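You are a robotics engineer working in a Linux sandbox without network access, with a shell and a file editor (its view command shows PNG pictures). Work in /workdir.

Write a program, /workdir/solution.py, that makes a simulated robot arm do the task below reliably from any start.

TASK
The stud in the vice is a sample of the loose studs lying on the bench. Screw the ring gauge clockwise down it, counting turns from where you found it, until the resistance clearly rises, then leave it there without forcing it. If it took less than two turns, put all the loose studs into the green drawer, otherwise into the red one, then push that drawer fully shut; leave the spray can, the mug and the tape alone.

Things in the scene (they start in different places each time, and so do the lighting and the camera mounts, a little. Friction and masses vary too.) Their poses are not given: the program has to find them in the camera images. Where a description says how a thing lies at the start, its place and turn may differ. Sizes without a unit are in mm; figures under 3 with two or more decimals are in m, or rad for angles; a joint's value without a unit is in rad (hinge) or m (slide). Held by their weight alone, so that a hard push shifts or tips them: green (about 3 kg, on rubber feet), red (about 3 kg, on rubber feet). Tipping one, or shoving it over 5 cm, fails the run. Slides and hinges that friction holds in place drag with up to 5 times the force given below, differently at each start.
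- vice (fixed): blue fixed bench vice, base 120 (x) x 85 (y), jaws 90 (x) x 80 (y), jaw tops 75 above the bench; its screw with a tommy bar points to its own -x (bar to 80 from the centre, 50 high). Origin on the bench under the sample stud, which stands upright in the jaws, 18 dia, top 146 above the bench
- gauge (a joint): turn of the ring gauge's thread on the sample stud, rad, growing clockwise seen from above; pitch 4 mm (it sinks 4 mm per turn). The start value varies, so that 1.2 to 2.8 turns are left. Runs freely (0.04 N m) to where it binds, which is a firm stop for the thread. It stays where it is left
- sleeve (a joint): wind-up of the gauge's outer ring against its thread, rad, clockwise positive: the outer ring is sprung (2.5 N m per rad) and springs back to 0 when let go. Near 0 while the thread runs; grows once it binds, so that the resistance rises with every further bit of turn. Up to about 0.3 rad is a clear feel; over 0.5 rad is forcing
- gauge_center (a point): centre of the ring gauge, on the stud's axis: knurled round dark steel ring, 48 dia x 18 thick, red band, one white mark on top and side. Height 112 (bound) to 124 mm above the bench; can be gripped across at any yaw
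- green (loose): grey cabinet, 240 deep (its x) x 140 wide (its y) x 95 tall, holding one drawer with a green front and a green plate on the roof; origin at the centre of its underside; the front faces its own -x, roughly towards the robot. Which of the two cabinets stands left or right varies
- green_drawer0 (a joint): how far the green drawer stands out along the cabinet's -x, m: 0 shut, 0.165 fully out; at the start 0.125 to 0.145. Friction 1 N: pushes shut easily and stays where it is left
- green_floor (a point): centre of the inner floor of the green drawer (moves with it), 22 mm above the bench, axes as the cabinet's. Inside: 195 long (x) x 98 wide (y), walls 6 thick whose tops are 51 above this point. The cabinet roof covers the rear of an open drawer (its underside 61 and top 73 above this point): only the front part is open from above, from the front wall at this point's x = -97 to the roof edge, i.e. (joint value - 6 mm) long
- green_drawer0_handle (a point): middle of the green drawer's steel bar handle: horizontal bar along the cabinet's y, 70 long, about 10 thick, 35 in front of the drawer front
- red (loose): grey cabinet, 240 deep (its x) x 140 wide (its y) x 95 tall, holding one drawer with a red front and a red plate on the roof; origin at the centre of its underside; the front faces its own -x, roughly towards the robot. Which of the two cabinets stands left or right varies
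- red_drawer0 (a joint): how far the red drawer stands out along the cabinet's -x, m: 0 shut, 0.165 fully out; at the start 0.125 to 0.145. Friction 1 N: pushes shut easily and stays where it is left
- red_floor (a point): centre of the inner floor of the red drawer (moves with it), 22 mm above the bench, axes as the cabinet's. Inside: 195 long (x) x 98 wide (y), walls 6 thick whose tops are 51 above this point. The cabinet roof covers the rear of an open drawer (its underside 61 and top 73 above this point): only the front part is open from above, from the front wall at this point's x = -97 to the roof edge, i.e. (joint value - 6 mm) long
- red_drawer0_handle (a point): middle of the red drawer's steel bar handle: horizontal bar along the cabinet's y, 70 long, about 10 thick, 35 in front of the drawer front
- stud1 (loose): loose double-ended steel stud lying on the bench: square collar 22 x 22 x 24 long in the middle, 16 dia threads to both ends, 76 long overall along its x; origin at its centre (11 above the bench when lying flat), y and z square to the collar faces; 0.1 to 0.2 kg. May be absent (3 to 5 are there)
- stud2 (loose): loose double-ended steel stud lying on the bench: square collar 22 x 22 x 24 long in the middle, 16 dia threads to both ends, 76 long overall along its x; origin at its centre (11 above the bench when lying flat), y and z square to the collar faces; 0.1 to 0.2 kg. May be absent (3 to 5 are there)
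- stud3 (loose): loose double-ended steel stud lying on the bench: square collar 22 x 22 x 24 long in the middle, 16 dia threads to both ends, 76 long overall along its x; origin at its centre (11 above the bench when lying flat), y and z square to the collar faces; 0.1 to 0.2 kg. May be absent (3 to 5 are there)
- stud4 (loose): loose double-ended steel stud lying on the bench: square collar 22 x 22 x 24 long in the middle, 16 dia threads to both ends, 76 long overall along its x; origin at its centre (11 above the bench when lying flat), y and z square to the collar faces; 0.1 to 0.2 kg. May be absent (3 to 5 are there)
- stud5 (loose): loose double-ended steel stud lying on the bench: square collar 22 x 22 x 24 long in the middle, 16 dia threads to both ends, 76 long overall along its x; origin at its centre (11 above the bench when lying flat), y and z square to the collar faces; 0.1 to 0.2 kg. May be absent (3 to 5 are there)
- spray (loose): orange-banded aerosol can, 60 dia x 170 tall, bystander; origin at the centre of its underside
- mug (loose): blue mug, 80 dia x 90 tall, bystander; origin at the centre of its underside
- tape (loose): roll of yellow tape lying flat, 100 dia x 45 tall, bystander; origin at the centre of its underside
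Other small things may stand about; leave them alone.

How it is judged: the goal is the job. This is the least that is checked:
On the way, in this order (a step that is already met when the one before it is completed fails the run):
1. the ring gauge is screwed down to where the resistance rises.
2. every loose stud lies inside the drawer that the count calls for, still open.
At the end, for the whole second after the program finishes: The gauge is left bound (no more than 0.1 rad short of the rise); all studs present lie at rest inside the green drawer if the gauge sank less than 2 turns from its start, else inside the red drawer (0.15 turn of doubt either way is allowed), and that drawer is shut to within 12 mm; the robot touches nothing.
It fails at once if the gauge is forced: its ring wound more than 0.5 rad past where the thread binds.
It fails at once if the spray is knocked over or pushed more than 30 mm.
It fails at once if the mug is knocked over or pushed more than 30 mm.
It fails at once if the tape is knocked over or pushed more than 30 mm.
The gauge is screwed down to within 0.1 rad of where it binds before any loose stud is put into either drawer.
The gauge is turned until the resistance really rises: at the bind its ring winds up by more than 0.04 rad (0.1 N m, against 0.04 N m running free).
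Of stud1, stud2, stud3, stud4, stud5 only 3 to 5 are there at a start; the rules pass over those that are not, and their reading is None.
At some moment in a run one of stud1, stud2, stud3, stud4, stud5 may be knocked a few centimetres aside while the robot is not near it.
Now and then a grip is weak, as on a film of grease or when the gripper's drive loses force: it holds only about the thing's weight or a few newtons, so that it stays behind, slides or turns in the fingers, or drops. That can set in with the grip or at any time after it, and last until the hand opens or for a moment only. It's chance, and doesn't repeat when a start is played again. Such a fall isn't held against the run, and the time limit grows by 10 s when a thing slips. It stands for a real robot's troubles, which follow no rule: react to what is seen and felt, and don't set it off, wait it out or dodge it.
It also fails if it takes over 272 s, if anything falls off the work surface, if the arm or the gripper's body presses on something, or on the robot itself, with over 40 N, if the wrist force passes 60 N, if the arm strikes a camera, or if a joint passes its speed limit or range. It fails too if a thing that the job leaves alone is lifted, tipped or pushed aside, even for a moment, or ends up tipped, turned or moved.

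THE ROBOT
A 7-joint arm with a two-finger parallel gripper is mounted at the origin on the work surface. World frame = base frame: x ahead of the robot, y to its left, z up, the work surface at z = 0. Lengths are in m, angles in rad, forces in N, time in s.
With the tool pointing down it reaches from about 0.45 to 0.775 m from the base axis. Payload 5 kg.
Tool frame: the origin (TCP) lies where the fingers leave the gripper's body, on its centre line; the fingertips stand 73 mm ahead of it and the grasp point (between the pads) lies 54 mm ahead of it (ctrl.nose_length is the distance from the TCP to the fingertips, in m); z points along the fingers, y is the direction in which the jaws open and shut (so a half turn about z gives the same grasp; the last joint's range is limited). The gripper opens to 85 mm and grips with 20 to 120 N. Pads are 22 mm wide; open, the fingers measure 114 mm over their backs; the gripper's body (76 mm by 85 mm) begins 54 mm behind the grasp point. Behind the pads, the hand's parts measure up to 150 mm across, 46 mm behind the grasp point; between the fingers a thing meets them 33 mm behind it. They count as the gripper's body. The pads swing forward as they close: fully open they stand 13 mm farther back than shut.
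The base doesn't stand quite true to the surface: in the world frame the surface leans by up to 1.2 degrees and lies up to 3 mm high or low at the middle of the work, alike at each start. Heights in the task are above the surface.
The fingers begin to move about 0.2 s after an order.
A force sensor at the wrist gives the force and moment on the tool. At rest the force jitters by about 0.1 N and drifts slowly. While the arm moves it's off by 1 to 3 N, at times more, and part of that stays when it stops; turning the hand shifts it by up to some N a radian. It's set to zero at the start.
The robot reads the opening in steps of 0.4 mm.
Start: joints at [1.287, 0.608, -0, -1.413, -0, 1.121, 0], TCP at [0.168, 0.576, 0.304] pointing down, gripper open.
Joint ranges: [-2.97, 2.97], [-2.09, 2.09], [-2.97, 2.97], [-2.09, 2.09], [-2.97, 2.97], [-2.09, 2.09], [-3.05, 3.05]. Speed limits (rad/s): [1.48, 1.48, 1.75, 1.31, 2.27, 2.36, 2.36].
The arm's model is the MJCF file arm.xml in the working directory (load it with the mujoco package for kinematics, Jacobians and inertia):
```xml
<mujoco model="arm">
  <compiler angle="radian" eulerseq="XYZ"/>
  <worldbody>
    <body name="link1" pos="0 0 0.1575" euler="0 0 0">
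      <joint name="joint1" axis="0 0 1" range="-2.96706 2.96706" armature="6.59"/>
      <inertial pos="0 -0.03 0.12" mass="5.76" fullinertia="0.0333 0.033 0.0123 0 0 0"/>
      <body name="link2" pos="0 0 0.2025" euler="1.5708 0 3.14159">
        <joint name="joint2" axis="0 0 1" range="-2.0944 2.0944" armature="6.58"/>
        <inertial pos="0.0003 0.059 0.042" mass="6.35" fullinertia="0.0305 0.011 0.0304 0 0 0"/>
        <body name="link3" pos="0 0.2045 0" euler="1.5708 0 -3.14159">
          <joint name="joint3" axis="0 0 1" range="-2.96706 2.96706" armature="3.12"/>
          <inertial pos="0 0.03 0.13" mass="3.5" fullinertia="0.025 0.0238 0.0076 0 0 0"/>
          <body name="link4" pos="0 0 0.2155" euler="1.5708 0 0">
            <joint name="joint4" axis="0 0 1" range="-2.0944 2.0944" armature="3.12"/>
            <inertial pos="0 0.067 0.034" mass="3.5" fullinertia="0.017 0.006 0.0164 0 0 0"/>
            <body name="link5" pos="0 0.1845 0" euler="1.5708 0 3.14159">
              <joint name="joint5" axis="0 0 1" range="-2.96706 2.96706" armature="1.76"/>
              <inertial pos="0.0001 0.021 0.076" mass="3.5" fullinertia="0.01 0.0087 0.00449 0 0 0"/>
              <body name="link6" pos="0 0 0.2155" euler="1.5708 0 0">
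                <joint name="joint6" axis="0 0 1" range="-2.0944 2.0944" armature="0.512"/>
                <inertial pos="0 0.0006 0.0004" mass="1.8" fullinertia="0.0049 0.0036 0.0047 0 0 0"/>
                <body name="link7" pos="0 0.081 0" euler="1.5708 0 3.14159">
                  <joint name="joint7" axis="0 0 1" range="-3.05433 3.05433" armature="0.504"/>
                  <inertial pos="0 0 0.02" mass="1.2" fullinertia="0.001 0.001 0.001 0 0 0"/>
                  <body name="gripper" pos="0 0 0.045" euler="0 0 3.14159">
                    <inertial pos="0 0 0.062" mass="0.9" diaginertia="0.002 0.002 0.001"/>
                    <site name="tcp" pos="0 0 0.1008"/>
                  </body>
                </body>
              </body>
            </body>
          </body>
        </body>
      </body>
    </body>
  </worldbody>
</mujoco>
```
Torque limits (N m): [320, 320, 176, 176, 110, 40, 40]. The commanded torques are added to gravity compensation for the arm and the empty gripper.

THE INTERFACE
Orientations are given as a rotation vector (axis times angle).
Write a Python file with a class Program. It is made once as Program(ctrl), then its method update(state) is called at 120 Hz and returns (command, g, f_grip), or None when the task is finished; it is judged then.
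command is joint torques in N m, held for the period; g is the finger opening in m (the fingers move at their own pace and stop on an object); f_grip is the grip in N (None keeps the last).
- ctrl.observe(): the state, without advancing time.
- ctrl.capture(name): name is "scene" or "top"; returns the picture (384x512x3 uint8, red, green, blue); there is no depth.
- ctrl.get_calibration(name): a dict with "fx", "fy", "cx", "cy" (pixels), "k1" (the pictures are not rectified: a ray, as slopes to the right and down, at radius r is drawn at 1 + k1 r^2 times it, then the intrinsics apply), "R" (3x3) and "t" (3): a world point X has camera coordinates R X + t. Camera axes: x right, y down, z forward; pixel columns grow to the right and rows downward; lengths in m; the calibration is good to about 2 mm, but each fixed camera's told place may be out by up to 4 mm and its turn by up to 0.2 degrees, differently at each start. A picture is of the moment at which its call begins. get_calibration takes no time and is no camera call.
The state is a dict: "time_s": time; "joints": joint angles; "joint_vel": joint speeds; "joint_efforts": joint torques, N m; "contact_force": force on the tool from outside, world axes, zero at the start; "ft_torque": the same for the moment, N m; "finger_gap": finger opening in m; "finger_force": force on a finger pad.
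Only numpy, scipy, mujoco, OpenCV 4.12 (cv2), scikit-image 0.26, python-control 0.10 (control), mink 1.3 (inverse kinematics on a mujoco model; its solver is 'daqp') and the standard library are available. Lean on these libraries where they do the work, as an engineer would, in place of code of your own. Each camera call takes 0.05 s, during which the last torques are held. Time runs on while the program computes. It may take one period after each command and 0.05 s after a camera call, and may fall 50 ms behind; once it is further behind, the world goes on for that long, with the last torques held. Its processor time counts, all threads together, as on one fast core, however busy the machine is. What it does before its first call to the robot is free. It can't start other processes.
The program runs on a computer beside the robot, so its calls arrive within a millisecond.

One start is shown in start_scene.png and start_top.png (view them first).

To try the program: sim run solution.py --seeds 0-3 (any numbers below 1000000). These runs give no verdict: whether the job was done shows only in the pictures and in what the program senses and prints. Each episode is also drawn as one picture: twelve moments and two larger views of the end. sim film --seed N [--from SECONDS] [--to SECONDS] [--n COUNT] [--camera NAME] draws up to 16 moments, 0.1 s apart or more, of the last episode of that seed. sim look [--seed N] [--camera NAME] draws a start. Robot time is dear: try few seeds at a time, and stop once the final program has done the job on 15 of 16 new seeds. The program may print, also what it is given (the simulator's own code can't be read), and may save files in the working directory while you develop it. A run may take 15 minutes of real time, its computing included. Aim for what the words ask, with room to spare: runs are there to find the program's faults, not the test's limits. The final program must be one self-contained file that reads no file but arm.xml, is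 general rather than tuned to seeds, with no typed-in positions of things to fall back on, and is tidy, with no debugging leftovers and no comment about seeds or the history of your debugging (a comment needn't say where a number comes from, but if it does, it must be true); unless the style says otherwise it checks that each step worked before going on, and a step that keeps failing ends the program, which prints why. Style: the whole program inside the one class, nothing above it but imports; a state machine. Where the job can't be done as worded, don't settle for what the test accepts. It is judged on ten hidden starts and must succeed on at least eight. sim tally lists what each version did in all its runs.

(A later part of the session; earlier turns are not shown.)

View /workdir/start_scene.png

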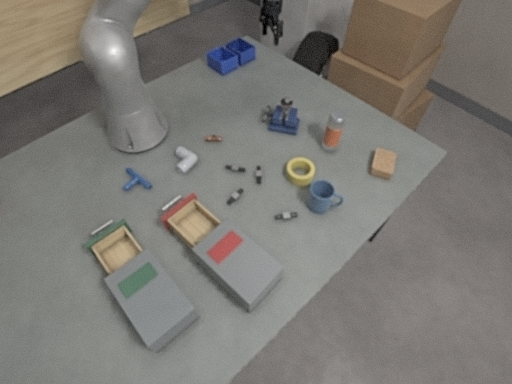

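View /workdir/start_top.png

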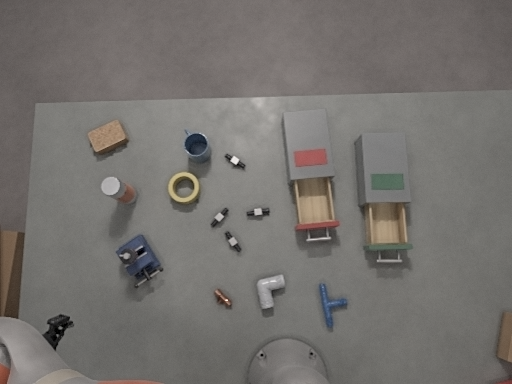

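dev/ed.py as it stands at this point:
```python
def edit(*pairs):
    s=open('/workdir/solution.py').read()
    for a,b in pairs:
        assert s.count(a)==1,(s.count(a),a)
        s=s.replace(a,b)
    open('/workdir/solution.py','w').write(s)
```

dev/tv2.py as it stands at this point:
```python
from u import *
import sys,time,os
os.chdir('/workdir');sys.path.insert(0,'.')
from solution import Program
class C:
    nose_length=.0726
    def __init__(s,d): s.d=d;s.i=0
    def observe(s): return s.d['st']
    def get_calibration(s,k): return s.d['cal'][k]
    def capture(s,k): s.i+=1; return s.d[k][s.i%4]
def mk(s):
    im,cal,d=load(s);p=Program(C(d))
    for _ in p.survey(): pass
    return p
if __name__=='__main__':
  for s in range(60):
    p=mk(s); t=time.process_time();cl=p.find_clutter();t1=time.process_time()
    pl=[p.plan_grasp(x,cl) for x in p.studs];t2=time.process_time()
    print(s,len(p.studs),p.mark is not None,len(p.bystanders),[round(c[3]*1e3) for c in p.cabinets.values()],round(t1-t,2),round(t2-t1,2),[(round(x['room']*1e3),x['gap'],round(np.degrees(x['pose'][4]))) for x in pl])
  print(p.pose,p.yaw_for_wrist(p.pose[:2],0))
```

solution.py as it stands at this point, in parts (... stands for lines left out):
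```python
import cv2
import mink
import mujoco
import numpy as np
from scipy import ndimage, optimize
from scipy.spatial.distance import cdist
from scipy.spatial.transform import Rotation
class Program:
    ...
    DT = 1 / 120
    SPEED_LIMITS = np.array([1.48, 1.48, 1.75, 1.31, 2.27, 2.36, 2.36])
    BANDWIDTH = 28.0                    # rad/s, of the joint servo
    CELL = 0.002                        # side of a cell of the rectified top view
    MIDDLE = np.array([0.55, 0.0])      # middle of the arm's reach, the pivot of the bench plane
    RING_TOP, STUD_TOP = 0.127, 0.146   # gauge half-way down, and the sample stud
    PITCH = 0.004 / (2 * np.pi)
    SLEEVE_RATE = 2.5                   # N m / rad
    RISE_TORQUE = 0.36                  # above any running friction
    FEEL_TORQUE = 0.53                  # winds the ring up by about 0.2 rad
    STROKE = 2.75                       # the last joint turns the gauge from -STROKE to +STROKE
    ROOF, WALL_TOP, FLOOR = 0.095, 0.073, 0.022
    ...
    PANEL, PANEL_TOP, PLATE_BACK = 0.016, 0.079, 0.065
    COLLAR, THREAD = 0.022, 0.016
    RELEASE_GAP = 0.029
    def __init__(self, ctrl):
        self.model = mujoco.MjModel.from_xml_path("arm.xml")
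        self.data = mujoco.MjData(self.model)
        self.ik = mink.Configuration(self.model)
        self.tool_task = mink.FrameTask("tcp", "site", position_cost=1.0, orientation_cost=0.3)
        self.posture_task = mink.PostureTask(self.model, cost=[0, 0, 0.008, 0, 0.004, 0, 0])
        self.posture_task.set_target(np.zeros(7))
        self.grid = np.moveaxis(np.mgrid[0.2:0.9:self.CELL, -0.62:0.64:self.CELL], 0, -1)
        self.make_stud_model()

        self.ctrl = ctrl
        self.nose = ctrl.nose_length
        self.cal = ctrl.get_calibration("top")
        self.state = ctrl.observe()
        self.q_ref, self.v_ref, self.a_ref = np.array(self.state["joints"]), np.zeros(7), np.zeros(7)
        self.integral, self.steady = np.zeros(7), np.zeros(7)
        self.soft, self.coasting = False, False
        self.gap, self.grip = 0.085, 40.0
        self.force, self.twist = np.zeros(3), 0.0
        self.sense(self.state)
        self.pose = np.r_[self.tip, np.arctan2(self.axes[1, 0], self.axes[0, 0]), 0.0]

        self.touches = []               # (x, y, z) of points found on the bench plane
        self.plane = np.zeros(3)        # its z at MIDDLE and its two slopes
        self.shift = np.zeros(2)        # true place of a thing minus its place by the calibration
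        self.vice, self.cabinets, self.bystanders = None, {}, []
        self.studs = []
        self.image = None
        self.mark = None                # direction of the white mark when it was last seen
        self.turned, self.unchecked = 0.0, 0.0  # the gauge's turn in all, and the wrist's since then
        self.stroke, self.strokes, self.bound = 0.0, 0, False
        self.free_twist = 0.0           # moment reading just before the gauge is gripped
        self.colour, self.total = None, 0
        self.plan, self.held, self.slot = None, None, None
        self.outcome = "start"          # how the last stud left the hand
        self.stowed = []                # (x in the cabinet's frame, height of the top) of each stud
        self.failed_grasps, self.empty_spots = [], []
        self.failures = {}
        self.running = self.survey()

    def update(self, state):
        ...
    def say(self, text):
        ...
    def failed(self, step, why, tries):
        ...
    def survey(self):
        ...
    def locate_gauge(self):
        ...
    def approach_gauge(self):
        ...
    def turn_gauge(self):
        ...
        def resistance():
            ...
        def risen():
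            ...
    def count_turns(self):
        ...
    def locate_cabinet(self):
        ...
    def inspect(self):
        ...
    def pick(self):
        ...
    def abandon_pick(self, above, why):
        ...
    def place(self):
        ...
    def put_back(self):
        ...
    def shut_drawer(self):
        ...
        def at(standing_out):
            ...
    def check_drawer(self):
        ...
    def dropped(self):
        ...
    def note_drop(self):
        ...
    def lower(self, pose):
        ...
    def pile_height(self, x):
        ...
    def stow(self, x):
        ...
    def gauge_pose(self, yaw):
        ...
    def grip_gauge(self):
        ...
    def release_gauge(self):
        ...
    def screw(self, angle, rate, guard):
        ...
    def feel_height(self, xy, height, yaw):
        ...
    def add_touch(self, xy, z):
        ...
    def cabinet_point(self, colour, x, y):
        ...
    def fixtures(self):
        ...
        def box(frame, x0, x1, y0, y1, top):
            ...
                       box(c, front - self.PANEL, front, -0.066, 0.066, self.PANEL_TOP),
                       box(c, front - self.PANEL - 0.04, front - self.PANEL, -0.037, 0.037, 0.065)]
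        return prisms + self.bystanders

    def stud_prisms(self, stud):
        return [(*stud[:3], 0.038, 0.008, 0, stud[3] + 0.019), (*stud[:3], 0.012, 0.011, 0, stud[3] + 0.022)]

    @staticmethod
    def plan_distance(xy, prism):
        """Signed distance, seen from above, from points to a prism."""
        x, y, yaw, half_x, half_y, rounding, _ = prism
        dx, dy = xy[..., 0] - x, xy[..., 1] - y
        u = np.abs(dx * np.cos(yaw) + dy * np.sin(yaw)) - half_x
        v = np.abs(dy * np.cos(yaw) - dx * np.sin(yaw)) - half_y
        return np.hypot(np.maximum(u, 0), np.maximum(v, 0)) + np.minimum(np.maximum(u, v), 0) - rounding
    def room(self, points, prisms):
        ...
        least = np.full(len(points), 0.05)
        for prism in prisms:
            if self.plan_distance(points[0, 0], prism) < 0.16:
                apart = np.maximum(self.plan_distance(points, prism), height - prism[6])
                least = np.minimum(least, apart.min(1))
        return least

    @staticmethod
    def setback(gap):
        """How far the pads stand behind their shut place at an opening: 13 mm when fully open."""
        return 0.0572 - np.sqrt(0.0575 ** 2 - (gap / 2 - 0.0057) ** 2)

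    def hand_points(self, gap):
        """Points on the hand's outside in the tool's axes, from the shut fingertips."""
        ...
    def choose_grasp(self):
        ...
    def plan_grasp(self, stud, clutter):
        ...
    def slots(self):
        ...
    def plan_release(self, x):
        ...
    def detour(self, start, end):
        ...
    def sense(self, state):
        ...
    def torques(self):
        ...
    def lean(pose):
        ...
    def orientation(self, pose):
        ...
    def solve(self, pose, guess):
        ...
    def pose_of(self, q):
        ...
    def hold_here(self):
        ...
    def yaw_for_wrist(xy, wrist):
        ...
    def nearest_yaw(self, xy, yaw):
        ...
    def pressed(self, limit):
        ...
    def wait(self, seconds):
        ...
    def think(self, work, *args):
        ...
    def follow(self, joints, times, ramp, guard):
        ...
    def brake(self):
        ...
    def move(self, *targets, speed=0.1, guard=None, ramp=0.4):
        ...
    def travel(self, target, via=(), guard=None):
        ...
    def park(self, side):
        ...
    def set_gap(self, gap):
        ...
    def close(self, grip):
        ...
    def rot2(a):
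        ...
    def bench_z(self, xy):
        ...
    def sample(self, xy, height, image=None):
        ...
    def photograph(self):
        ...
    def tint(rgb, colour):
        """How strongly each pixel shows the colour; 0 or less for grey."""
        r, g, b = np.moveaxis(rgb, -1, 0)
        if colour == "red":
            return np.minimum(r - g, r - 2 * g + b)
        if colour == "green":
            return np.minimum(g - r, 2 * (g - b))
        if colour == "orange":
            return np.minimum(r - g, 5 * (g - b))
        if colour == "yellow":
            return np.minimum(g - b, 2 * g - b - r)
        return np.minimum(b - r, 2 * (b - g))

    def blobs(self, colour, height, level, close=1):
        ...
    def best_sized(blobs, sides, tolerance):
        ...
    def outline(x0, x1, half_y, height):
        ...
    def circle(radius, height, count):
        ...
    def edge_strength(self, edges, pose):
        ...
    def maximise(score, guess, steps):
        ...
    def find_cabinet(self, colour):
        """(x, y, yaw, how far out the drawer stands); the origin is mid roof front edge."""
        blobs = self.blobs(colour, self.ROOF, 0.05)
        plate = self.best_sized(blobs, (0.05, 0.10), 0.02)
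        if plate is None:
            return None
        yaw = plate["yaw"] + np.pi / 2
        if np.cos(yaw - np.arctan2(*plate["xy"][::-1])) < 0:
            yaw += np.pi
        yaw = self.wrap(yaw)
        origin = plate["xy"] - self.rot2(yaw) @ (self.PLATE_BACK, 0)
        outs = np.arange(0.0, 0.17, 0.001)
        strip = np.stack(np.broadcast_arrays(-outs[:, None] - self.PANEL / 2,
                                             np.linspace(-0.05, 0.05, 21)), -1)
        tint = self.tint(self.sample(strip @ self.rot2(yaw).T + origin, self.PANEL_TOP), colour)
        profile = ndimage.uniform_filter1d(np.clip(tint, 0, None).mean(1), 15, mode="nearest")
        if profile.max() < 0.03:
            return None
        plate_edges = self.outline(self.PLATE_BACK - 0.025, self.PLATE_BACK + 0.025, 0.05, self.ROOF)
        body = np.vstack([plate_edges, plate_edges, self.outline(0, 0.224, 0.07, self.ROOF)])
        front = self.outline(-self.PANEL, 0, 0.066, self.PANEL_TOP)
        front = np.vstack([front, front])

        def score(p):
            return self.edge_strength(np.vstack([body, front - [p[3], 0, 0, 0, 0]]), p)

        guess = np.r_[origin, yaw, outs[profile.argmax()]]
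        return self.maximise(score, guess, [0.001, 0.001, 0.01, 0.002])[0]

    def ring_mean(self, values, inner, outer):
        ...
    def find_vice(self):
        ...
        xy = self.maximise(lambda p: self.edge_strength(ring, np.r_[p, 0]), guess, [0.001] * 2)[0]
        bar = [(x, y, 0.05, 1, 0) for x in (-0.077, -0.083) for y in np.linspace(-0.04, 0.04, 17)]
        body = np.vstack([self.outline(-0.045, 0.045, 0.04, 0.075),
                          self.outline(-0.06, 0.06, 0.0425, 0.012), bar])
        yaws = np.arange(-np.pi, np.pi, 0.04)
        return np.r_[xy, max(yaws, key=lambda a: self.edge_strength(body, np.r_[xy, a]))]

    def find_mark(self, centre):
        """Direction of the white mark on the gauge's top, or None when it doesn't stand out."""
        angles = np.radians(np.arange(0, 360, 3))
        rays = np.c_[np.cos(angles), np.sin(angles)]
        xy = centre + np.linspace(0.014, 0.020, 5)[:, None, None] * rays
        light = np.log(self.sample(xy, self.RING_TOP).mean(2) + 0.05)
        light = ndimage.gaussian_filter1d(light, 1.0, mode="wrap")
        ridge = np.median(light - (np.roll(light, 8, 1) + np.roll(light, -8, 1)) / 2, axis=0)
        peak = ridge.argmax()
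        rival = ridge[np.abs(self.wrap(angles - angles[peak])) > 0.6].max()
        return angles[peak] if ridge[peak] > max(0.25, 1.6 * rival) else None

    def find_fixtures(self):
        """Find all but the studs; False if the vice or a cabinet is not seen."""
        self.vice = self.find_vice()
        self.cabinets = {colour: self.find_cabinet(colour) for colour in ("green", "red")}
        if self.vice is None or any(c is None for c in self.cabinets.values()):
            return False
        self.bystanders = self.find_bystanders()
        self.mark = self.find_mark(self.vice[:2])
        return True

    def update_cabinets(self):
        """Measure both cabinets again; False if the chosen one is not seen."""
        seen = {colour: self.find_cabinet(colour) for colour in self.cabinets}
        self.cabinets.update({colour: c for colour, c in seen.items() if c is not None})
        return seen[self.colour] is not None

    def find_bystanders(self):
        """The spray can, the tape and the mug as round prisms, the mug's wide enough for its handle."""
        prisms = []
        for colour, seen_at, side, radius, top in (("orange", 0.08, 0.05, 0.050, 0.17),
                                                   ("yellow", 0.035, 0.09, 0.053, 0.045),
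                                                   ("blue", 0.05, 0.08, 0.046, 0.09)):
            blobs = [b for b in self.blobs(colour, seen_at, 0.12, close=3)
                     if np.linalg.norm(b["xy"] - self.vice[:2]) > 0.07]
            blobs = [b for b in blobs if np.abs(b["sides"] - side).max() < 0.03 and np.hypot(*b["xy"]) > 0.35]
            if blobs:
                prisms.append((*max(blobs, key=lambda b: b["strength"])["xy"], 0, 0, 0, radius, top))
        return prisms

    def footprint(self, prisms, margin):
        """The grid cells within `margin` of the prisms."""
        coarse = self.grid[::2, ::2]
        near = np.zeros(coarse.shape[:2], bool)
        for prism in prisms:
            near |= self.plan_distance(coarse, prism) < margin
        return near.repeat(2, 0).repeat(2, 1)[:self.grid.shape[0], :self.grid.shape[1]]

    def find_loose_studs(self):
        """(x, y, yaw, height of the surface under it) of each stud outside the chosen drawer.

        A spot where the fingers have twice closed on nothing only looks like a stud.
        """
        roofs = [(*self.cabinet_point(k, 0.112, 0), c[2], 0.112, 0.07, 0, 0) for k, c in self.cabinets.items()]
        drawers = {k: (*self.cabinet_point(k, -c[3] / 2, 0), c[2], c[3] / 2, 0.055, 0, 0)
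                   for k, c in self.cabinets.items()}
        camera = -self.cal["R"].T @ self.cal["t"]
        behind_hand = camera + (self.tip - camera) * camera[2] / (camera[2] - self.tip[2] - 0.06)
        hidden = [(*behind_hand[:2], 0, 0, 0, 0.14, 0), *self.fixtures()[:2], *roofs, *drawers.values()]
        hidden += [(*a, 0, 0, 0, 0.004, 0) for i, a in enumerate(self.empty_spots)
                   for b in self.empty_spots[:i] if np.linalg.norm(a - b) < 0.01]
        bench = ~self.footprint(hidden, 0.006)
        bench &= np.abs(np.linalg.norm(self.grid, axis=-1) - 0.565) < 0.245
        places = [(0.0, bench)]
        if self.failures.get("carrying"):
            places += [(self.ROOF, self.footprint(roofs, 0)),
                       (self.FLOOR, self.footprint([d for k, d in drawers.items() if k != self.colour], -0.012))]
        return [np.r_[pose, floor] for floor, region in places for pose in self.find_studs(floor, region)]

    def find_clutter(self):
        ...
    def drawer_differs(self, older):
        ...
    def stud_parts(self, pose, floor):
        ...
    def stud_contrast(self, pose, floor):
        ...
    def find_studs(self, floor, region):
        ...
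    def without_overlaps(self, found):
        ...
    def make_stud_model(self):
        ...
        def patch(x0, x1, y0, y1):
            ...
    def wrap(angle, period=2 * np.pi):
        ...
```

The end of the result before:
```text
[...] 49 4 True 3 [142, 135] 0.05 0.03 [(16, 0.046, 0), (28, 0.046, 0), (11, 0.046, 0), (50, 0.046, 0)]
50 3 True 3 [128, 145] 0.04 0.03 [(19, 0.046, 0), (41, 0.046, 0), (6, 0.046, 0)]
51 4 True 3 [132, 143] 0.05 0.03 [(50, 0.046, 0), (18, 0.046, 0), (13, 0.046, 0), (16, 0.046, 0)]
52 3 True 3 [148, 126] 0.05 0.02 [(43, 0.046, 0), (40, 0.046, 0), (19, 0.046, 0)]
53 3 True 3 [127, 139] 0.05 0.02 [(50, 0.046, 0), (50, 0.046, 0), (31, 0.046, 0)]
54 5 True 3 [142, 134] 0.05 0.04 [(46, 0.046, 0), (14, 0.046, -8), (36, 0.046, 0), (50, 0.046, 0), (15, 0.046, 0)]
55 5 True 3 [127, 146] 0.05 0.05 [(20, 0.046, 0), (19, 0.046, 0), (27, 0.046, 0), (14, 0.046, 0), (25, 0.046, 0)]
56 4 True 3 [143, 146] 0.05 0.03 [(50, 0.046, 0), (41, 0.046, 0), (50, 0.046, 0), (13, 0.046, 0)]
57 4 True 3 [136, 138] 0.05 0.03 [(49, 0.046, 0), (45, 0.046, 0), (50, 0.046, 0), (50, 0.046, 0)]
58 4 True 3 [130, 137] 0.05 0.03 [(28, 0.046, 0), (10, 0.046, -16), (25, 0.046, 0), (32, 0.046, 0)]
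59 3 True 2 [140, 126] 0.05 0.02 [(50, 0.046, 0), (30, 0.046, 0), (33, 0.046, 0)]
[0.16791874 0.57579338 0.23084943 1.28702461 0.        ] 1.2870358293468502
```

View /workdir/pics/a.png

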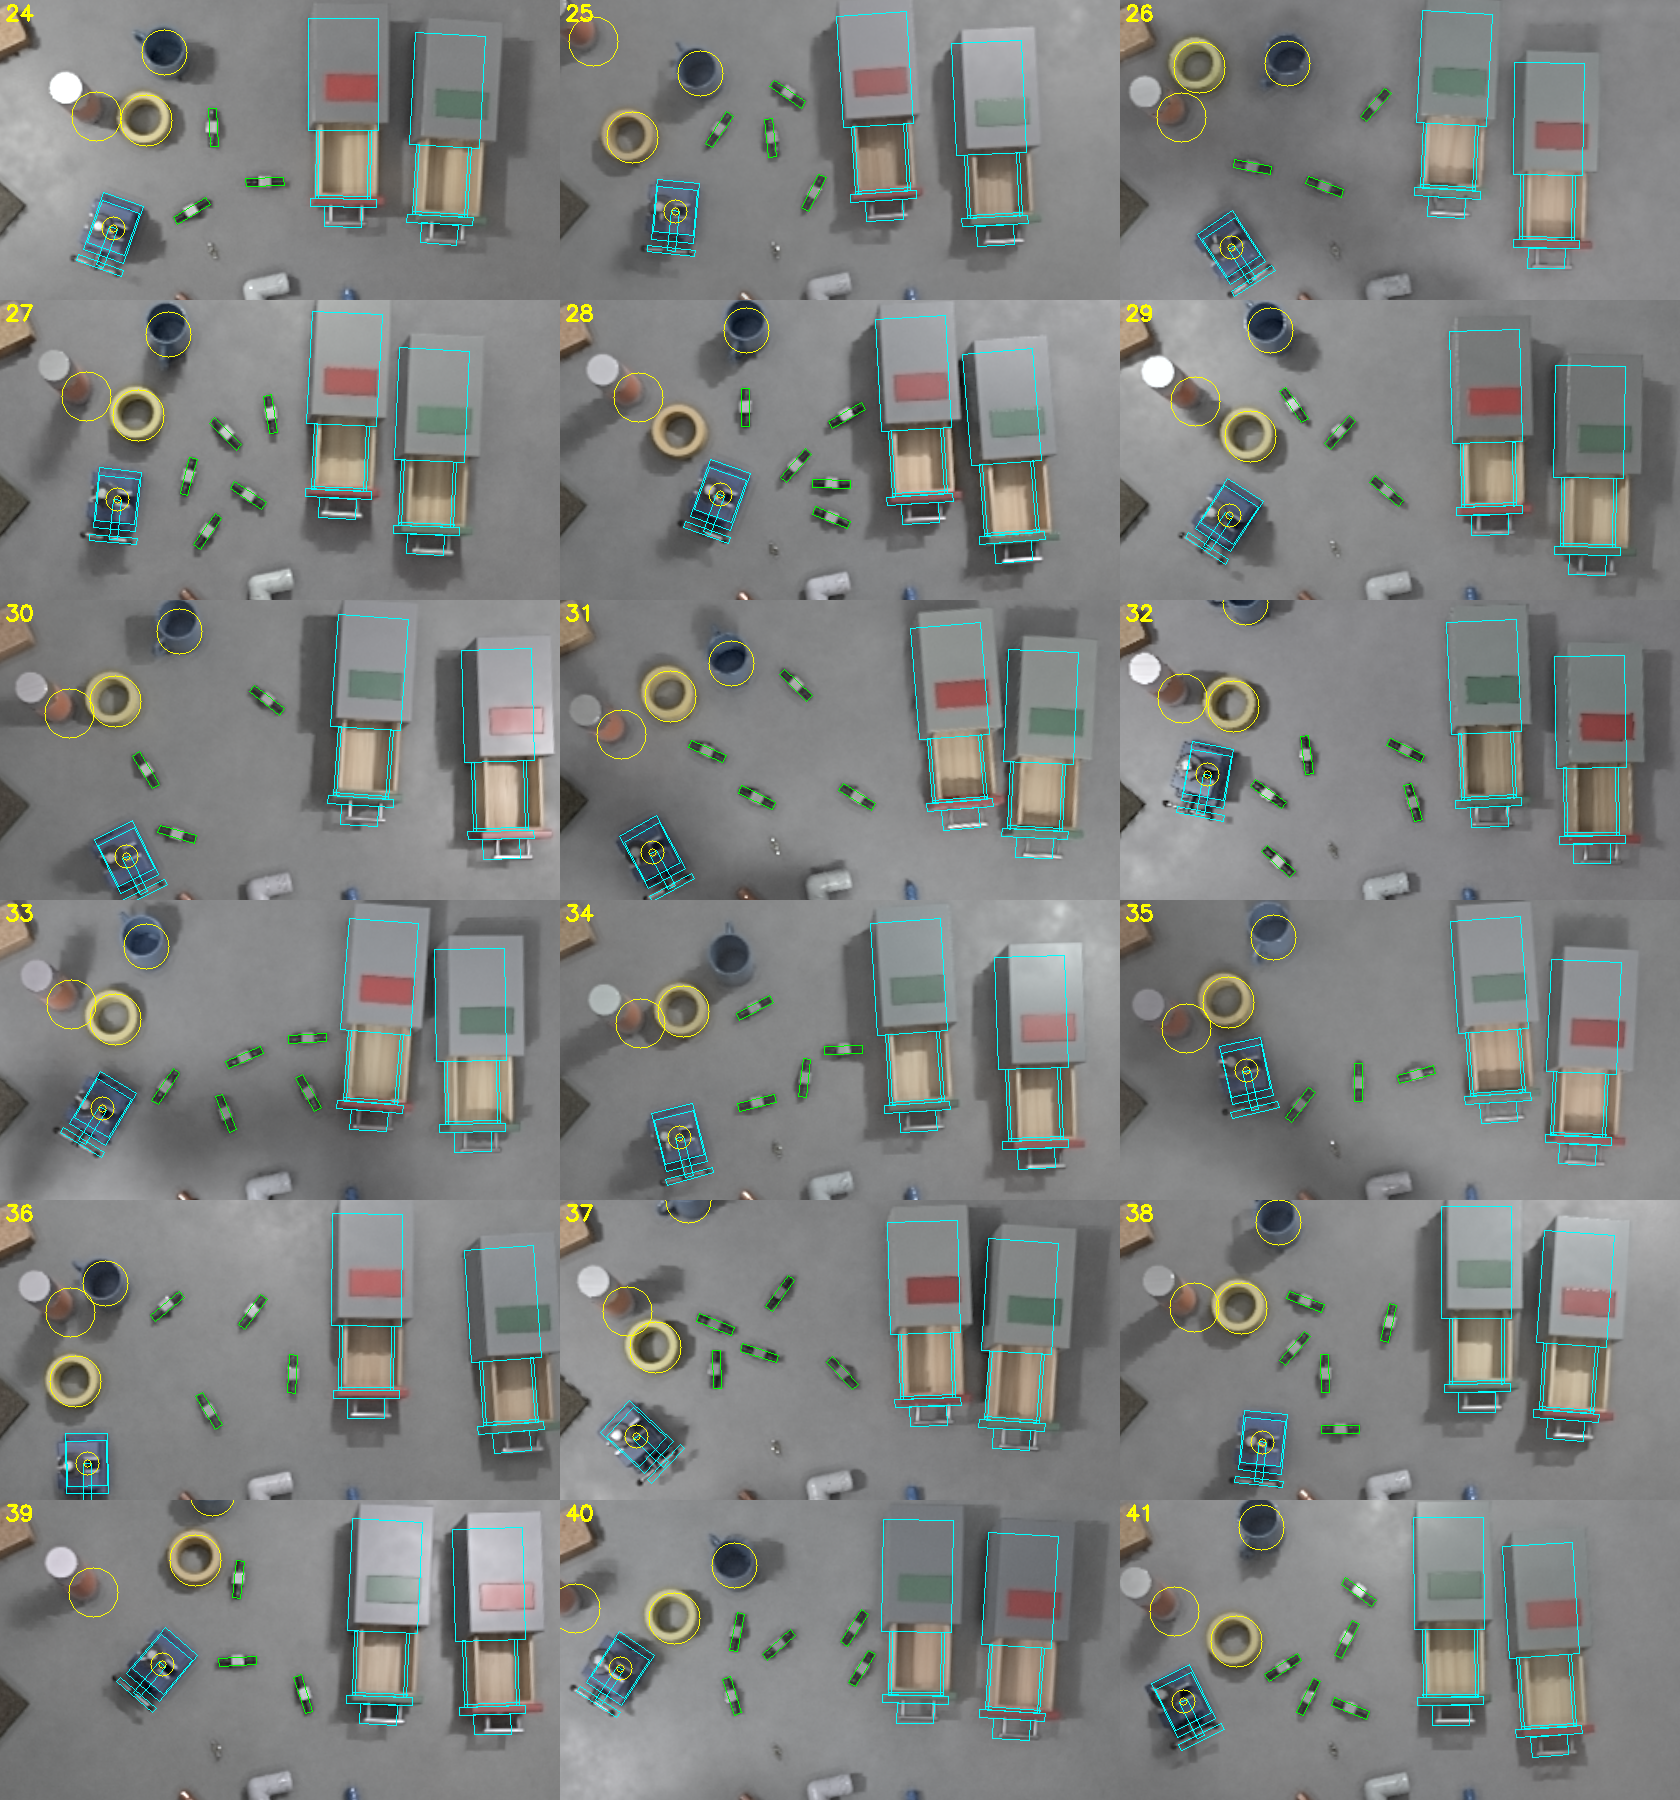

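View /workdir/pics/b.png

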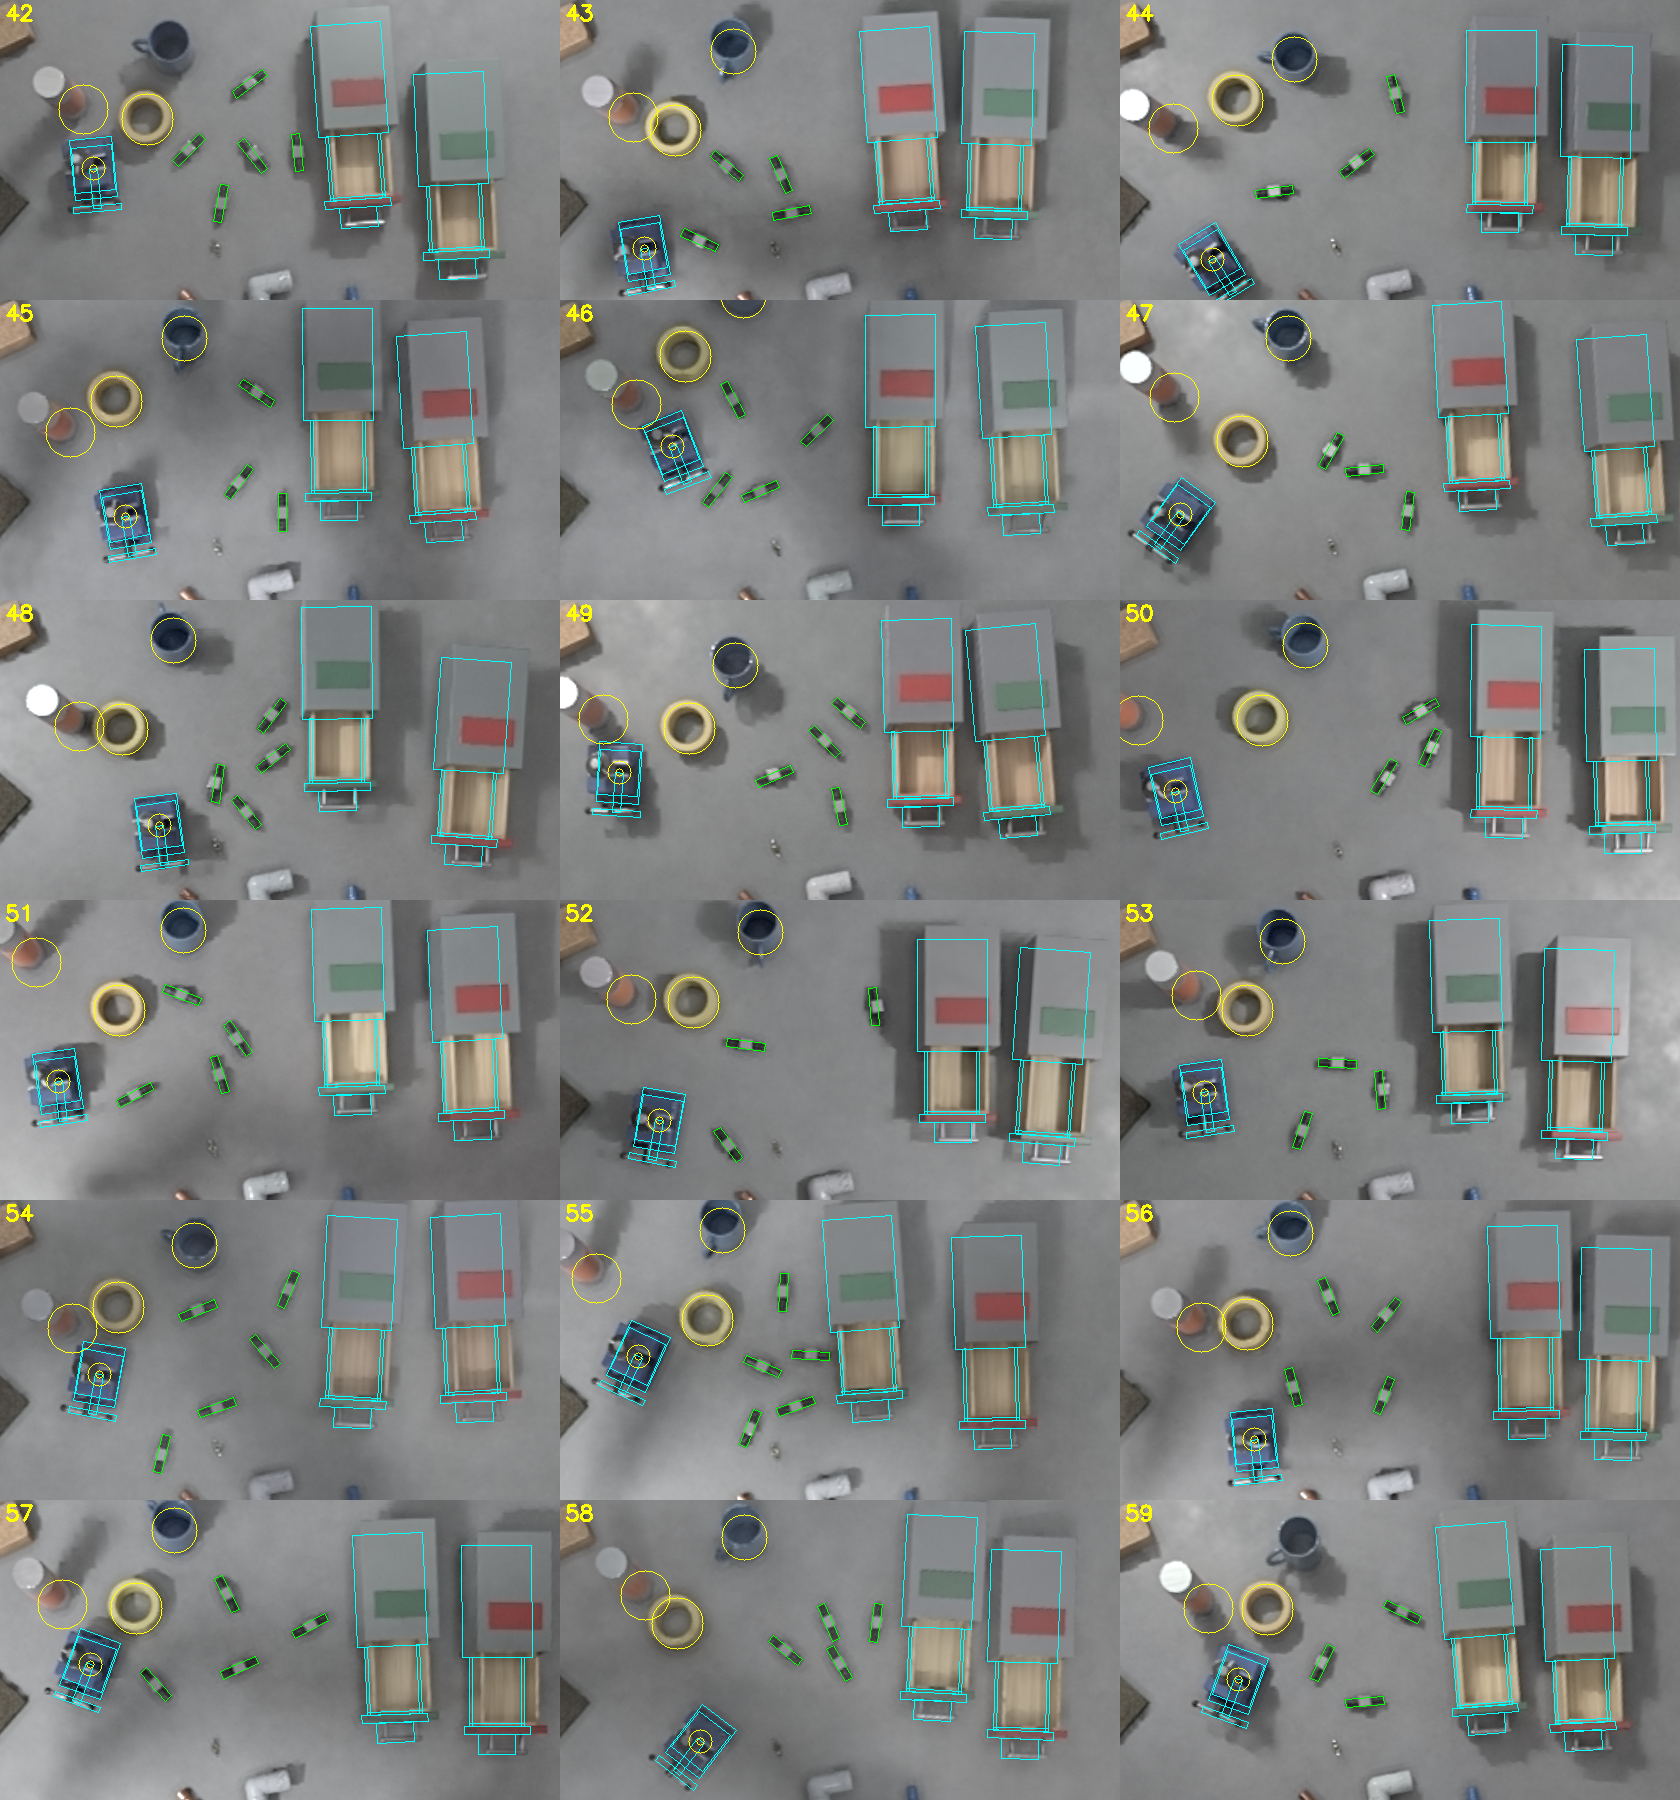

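```bash
cd /workdir/dev; python - <<'E'
from ed import edit
s=open('../solution.py').read()
def between(a,b): return s[s.index(a):s.index(b)]
edit((between('    def find_bystanders','    def footprint'),'''    def find_bystanders(self):
        """The spray can, the tape, the mug and its handle, as prisms."""
        cabinets = self.fixtures()[6:]
        free = ~self.footprint(cabinets + [(*self.vice, 0, 0, 0.06, 0), (0, 0, 0, 0, 0, 0.35, 0)], 0.02)

        def peak(score):
            return self.grid.reshape(-1, 2)[(score * free).argmax()]

        def fit_rim(guess, radius, height):
            rim = self.circle(radius, height, 48)
            starts = guess + np.mgrid[-0.012:0.013:0.003, -0.012:0.013:0.003].reshape(2, -1).T
            return max(starts, key=lambda xy: self.edge_strength(rim, np.r_[xy, 0]))

        yellow = self.tint(self.sample(self.grid, 0.045), "yellow")
        tape = peak(self.ring_mean(yellow, 0.038, 0.048) - self.ring_mean(yellow, 0, 0.025))
        # The camera sees the near side of the can's band, about a radius short of its axis.
        band = peak(self.ring_mean(self.tint(self.sample(self.grid, 0.075), "orange"), 0, 0.016))
        away = band - self.camera[:2]
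        spray = fit_rim(band + 0.024 * away / np.linalg.norm(away), 0.03, 0.17)
        mug = peak(self.ring_mean(self.tint(self.sample(self.grid, 0.06), "blue"), 0, 0.04))
        mug = fit_rim(mug, 0.04, 0.09)
        angles, rays = self.polar(mug, np.linspace(0.052, 0.066, 5))
        handle = angles[self.ridge(self.tint(self.sample(rays, 0.06), "blue")).argmax()]
        return [(*spray, 0, 0, 0, 0.032, 0.17), (*tape, 0, 0, 0, 0.052, 0.045), (*mug, 0, 0, 0, 0.043, 0.09),
                (*(mug + 0.055 * self.rot2(handle)[:, 0]), handle, 0.012, 0.002, 0.009, 0.08)]

'''),
(between('    def find_mark','    def find_fixtures'),'''    @staticmethod
    def polar(centre, radii):
        """Directions in steps of 3 degrees, and the points at the given radii along each."""
        angles = np.radians(np.arange(0, 360, 3))
        return angles, centre + radii[:, None, None] * np.c_[np.cos(angles), np.sin(angles)]

    @staticmethod
    def ridge(values):
        """How far each direction of a polar sample stands out above its neighbours."""
        values = ndimage.gaussian_filter1d(values, 1.0, mode="wrap")
        return np.median(values - (np.roll(values, 8, 1) + np.roll(values, -8, 1)) / 2, axis=0)

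    def find_mark(self, centre):
        """Direction of the white mark on the gauge's top, or None when it doesn't stand out."""
        angles, rays = self.polar(centre, np.linspace(0.014, 0.020, 5))
        ridge = self.ridge(np.log(self.sample(rays, self.RING_TOP).mean(2) + 0.05))
        peak = ridge.argmax()
        rival = ridge[np.abs(self.wrap(angles - angles[peak])) > 0.6].max()
        return angles[peak] if ridge[peak] > max(0.25, 1.6 * rival) else None

'''),
('''        camera = -self.cal["R"].T @ self.cal["t"]
''','''        camera = self.camera
'''),
('''        self.state = ctrl.observe()
''','''        self.camera = -self.cal["R"].T @ self.cal["t"]
        self.state = ctrl.observe()
'''),
('return np.minimum(g - b, 2 * g - b - r)','return np.minimum(r, g) - b'),
('''        self.bystanders = self.find_bystanders()
''','''        self.bystanders = self.find_bystanders()
'''),
('''        cabinets = self.fixtures()[6:]
        free = ~self.footprint(cabinets + [(*self.vice, 0, 0, 0.06, 0), (0, 0, 0, 0, 0, 0.35, 0)], 0.02)
''','''        taken = [(*c[:3], 0.23, 0.07, 0, 0) for c in self.cabinets.values()]
        free = ~self.footprint(taken + [(*self.vice, 0.06, 0.0425, 0, 0)], 0.03)
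        free &= np.linalg.norm(self.grid, axis=-1) > 0.35
'''),
(between('    def blobs','    @staticmethod\n    def outline'),'''    def find_plate(self, colour):
        """Centre and direction of the short side of a roof's coloured plate, or None."""
        tint = self.tint(self.sample(self.grid, self.ROOF), colour)
        labels, _ = ndimage.label(tint > 0.04)
        best, least_misfit = None, 0.02
        for number, box in enumerate(ndimage.find_objects(labels), 1):
            inside = labels[box] == number
            if inside.sum() < 400:
                continue
            xy = self.grid[box][inside & (tint[box] > 0.4 * np.percentile(tint[box][inside], 70))]
            spread, axes = np.linalg.eigh(np.cov(xy.T))
            misfit = np.abs(np.sqrt(12 * spread) - (0.05, 0.10)).max()
            if misfit < least_misfit:
                best, least_misfit = (xy.mean(0), axes[:, 0]), misfit
        return best

'''),
(between('        blobs = self.blobs(colour, self.ROOF','        outs = np.arange'),'''        plate = self.find_plate(colour)
        if plate is None:
            return None
        centre, inwards = plate
        inwards = inwards * np.sign(inwards @ centre)
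        yaw = np.arctan2(inwards[1], inwards[0])
        origin = centre - self.PLATE_BACK * inwards
'''),
)
E
python - <<'E' | grep -v found
from tv2 import *
T=[];M=[];D=[]
for s in range(60):
    t=time.process_time();p=mk(s);t=time.process_time()-t
    big=cv2.resize(p.image*130,None,fx=3,fy=3,interpolation=cv2.INTER_CUBIC)
    for b in p.bystanders:
        e=p.circle(b[5],b[6],24); e[:,0]+=np.sign(e[:,0])*b[3]
        X=np.c_[e[:,:2]@p.rot2(b[2]).T+b[:2],e[:,2]]
        cv2.polylines(big,[((proj(p.cal,X)+.5)*3).astype(np.int32)],True,(255,0,0))
    c=(proj(p.cal,np.array([.71,.35,.05]))*3).astype(int);T.append(cv2.resize(big[c[1]-150:c[1]+150,c[0]-210:c[0]+210],(252,180)))
    D.append(np.linalg.norm(p.vice[:2]-p.bystanders[0][:2]))
    pl=[p.tint(p.sample(p.cabinet_point(k,.065,0)[None,None],.095),k)[0,0] for k in p.cabinets]
    print(s,round(t,2),np.round(pl,2),round(D[-1],3),end=' | ')
    if p.mark is None: M.append(cv2.resize(p.sample(np.moveaxis(np.mgrid[.04:-.04:-.0005,.04:-.04:-.0005],0,-1)+p.vice[:2],.127)*110,None,fx=2,fy=2))
print();print(np.sort(D)[:8].round(3))
save('a',T,8);save('b',M,len(M))
E
python - <<'E'
import io,contextlib
from tv2 import *
R=[]
for s in range(60):
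    with contextlib.redirect_stdout(io.StringIO()): p=mk(s)
    R.append([np.linalg.norm(p.vice[:2]-p.bystanders[0][:2])]+[p.tint(p.sample(p.cabinet_point(k,.065,0)[None,None],.095),k)[0,0] for k in p.cabinets])
print(np.sort(R,0)[:6].round(3))
E
```

View /workdir/pics/a.png

View /workdir/pics/b.png

```text
59 0.44 [0.19 0.49] 0.182 | 
[0.129 0.13  0.137 0.139 0.15  0.157 0.16  0.16 ]
[[0.129 0.083 0.29 ]
 [0.13  0.088 0.319]
 [0.137 0.104 0.329]
 [0.139 0.111 0.351]
 [0.15  0.121 0.354]
 [0.157 0.127 0.36 ]]
```

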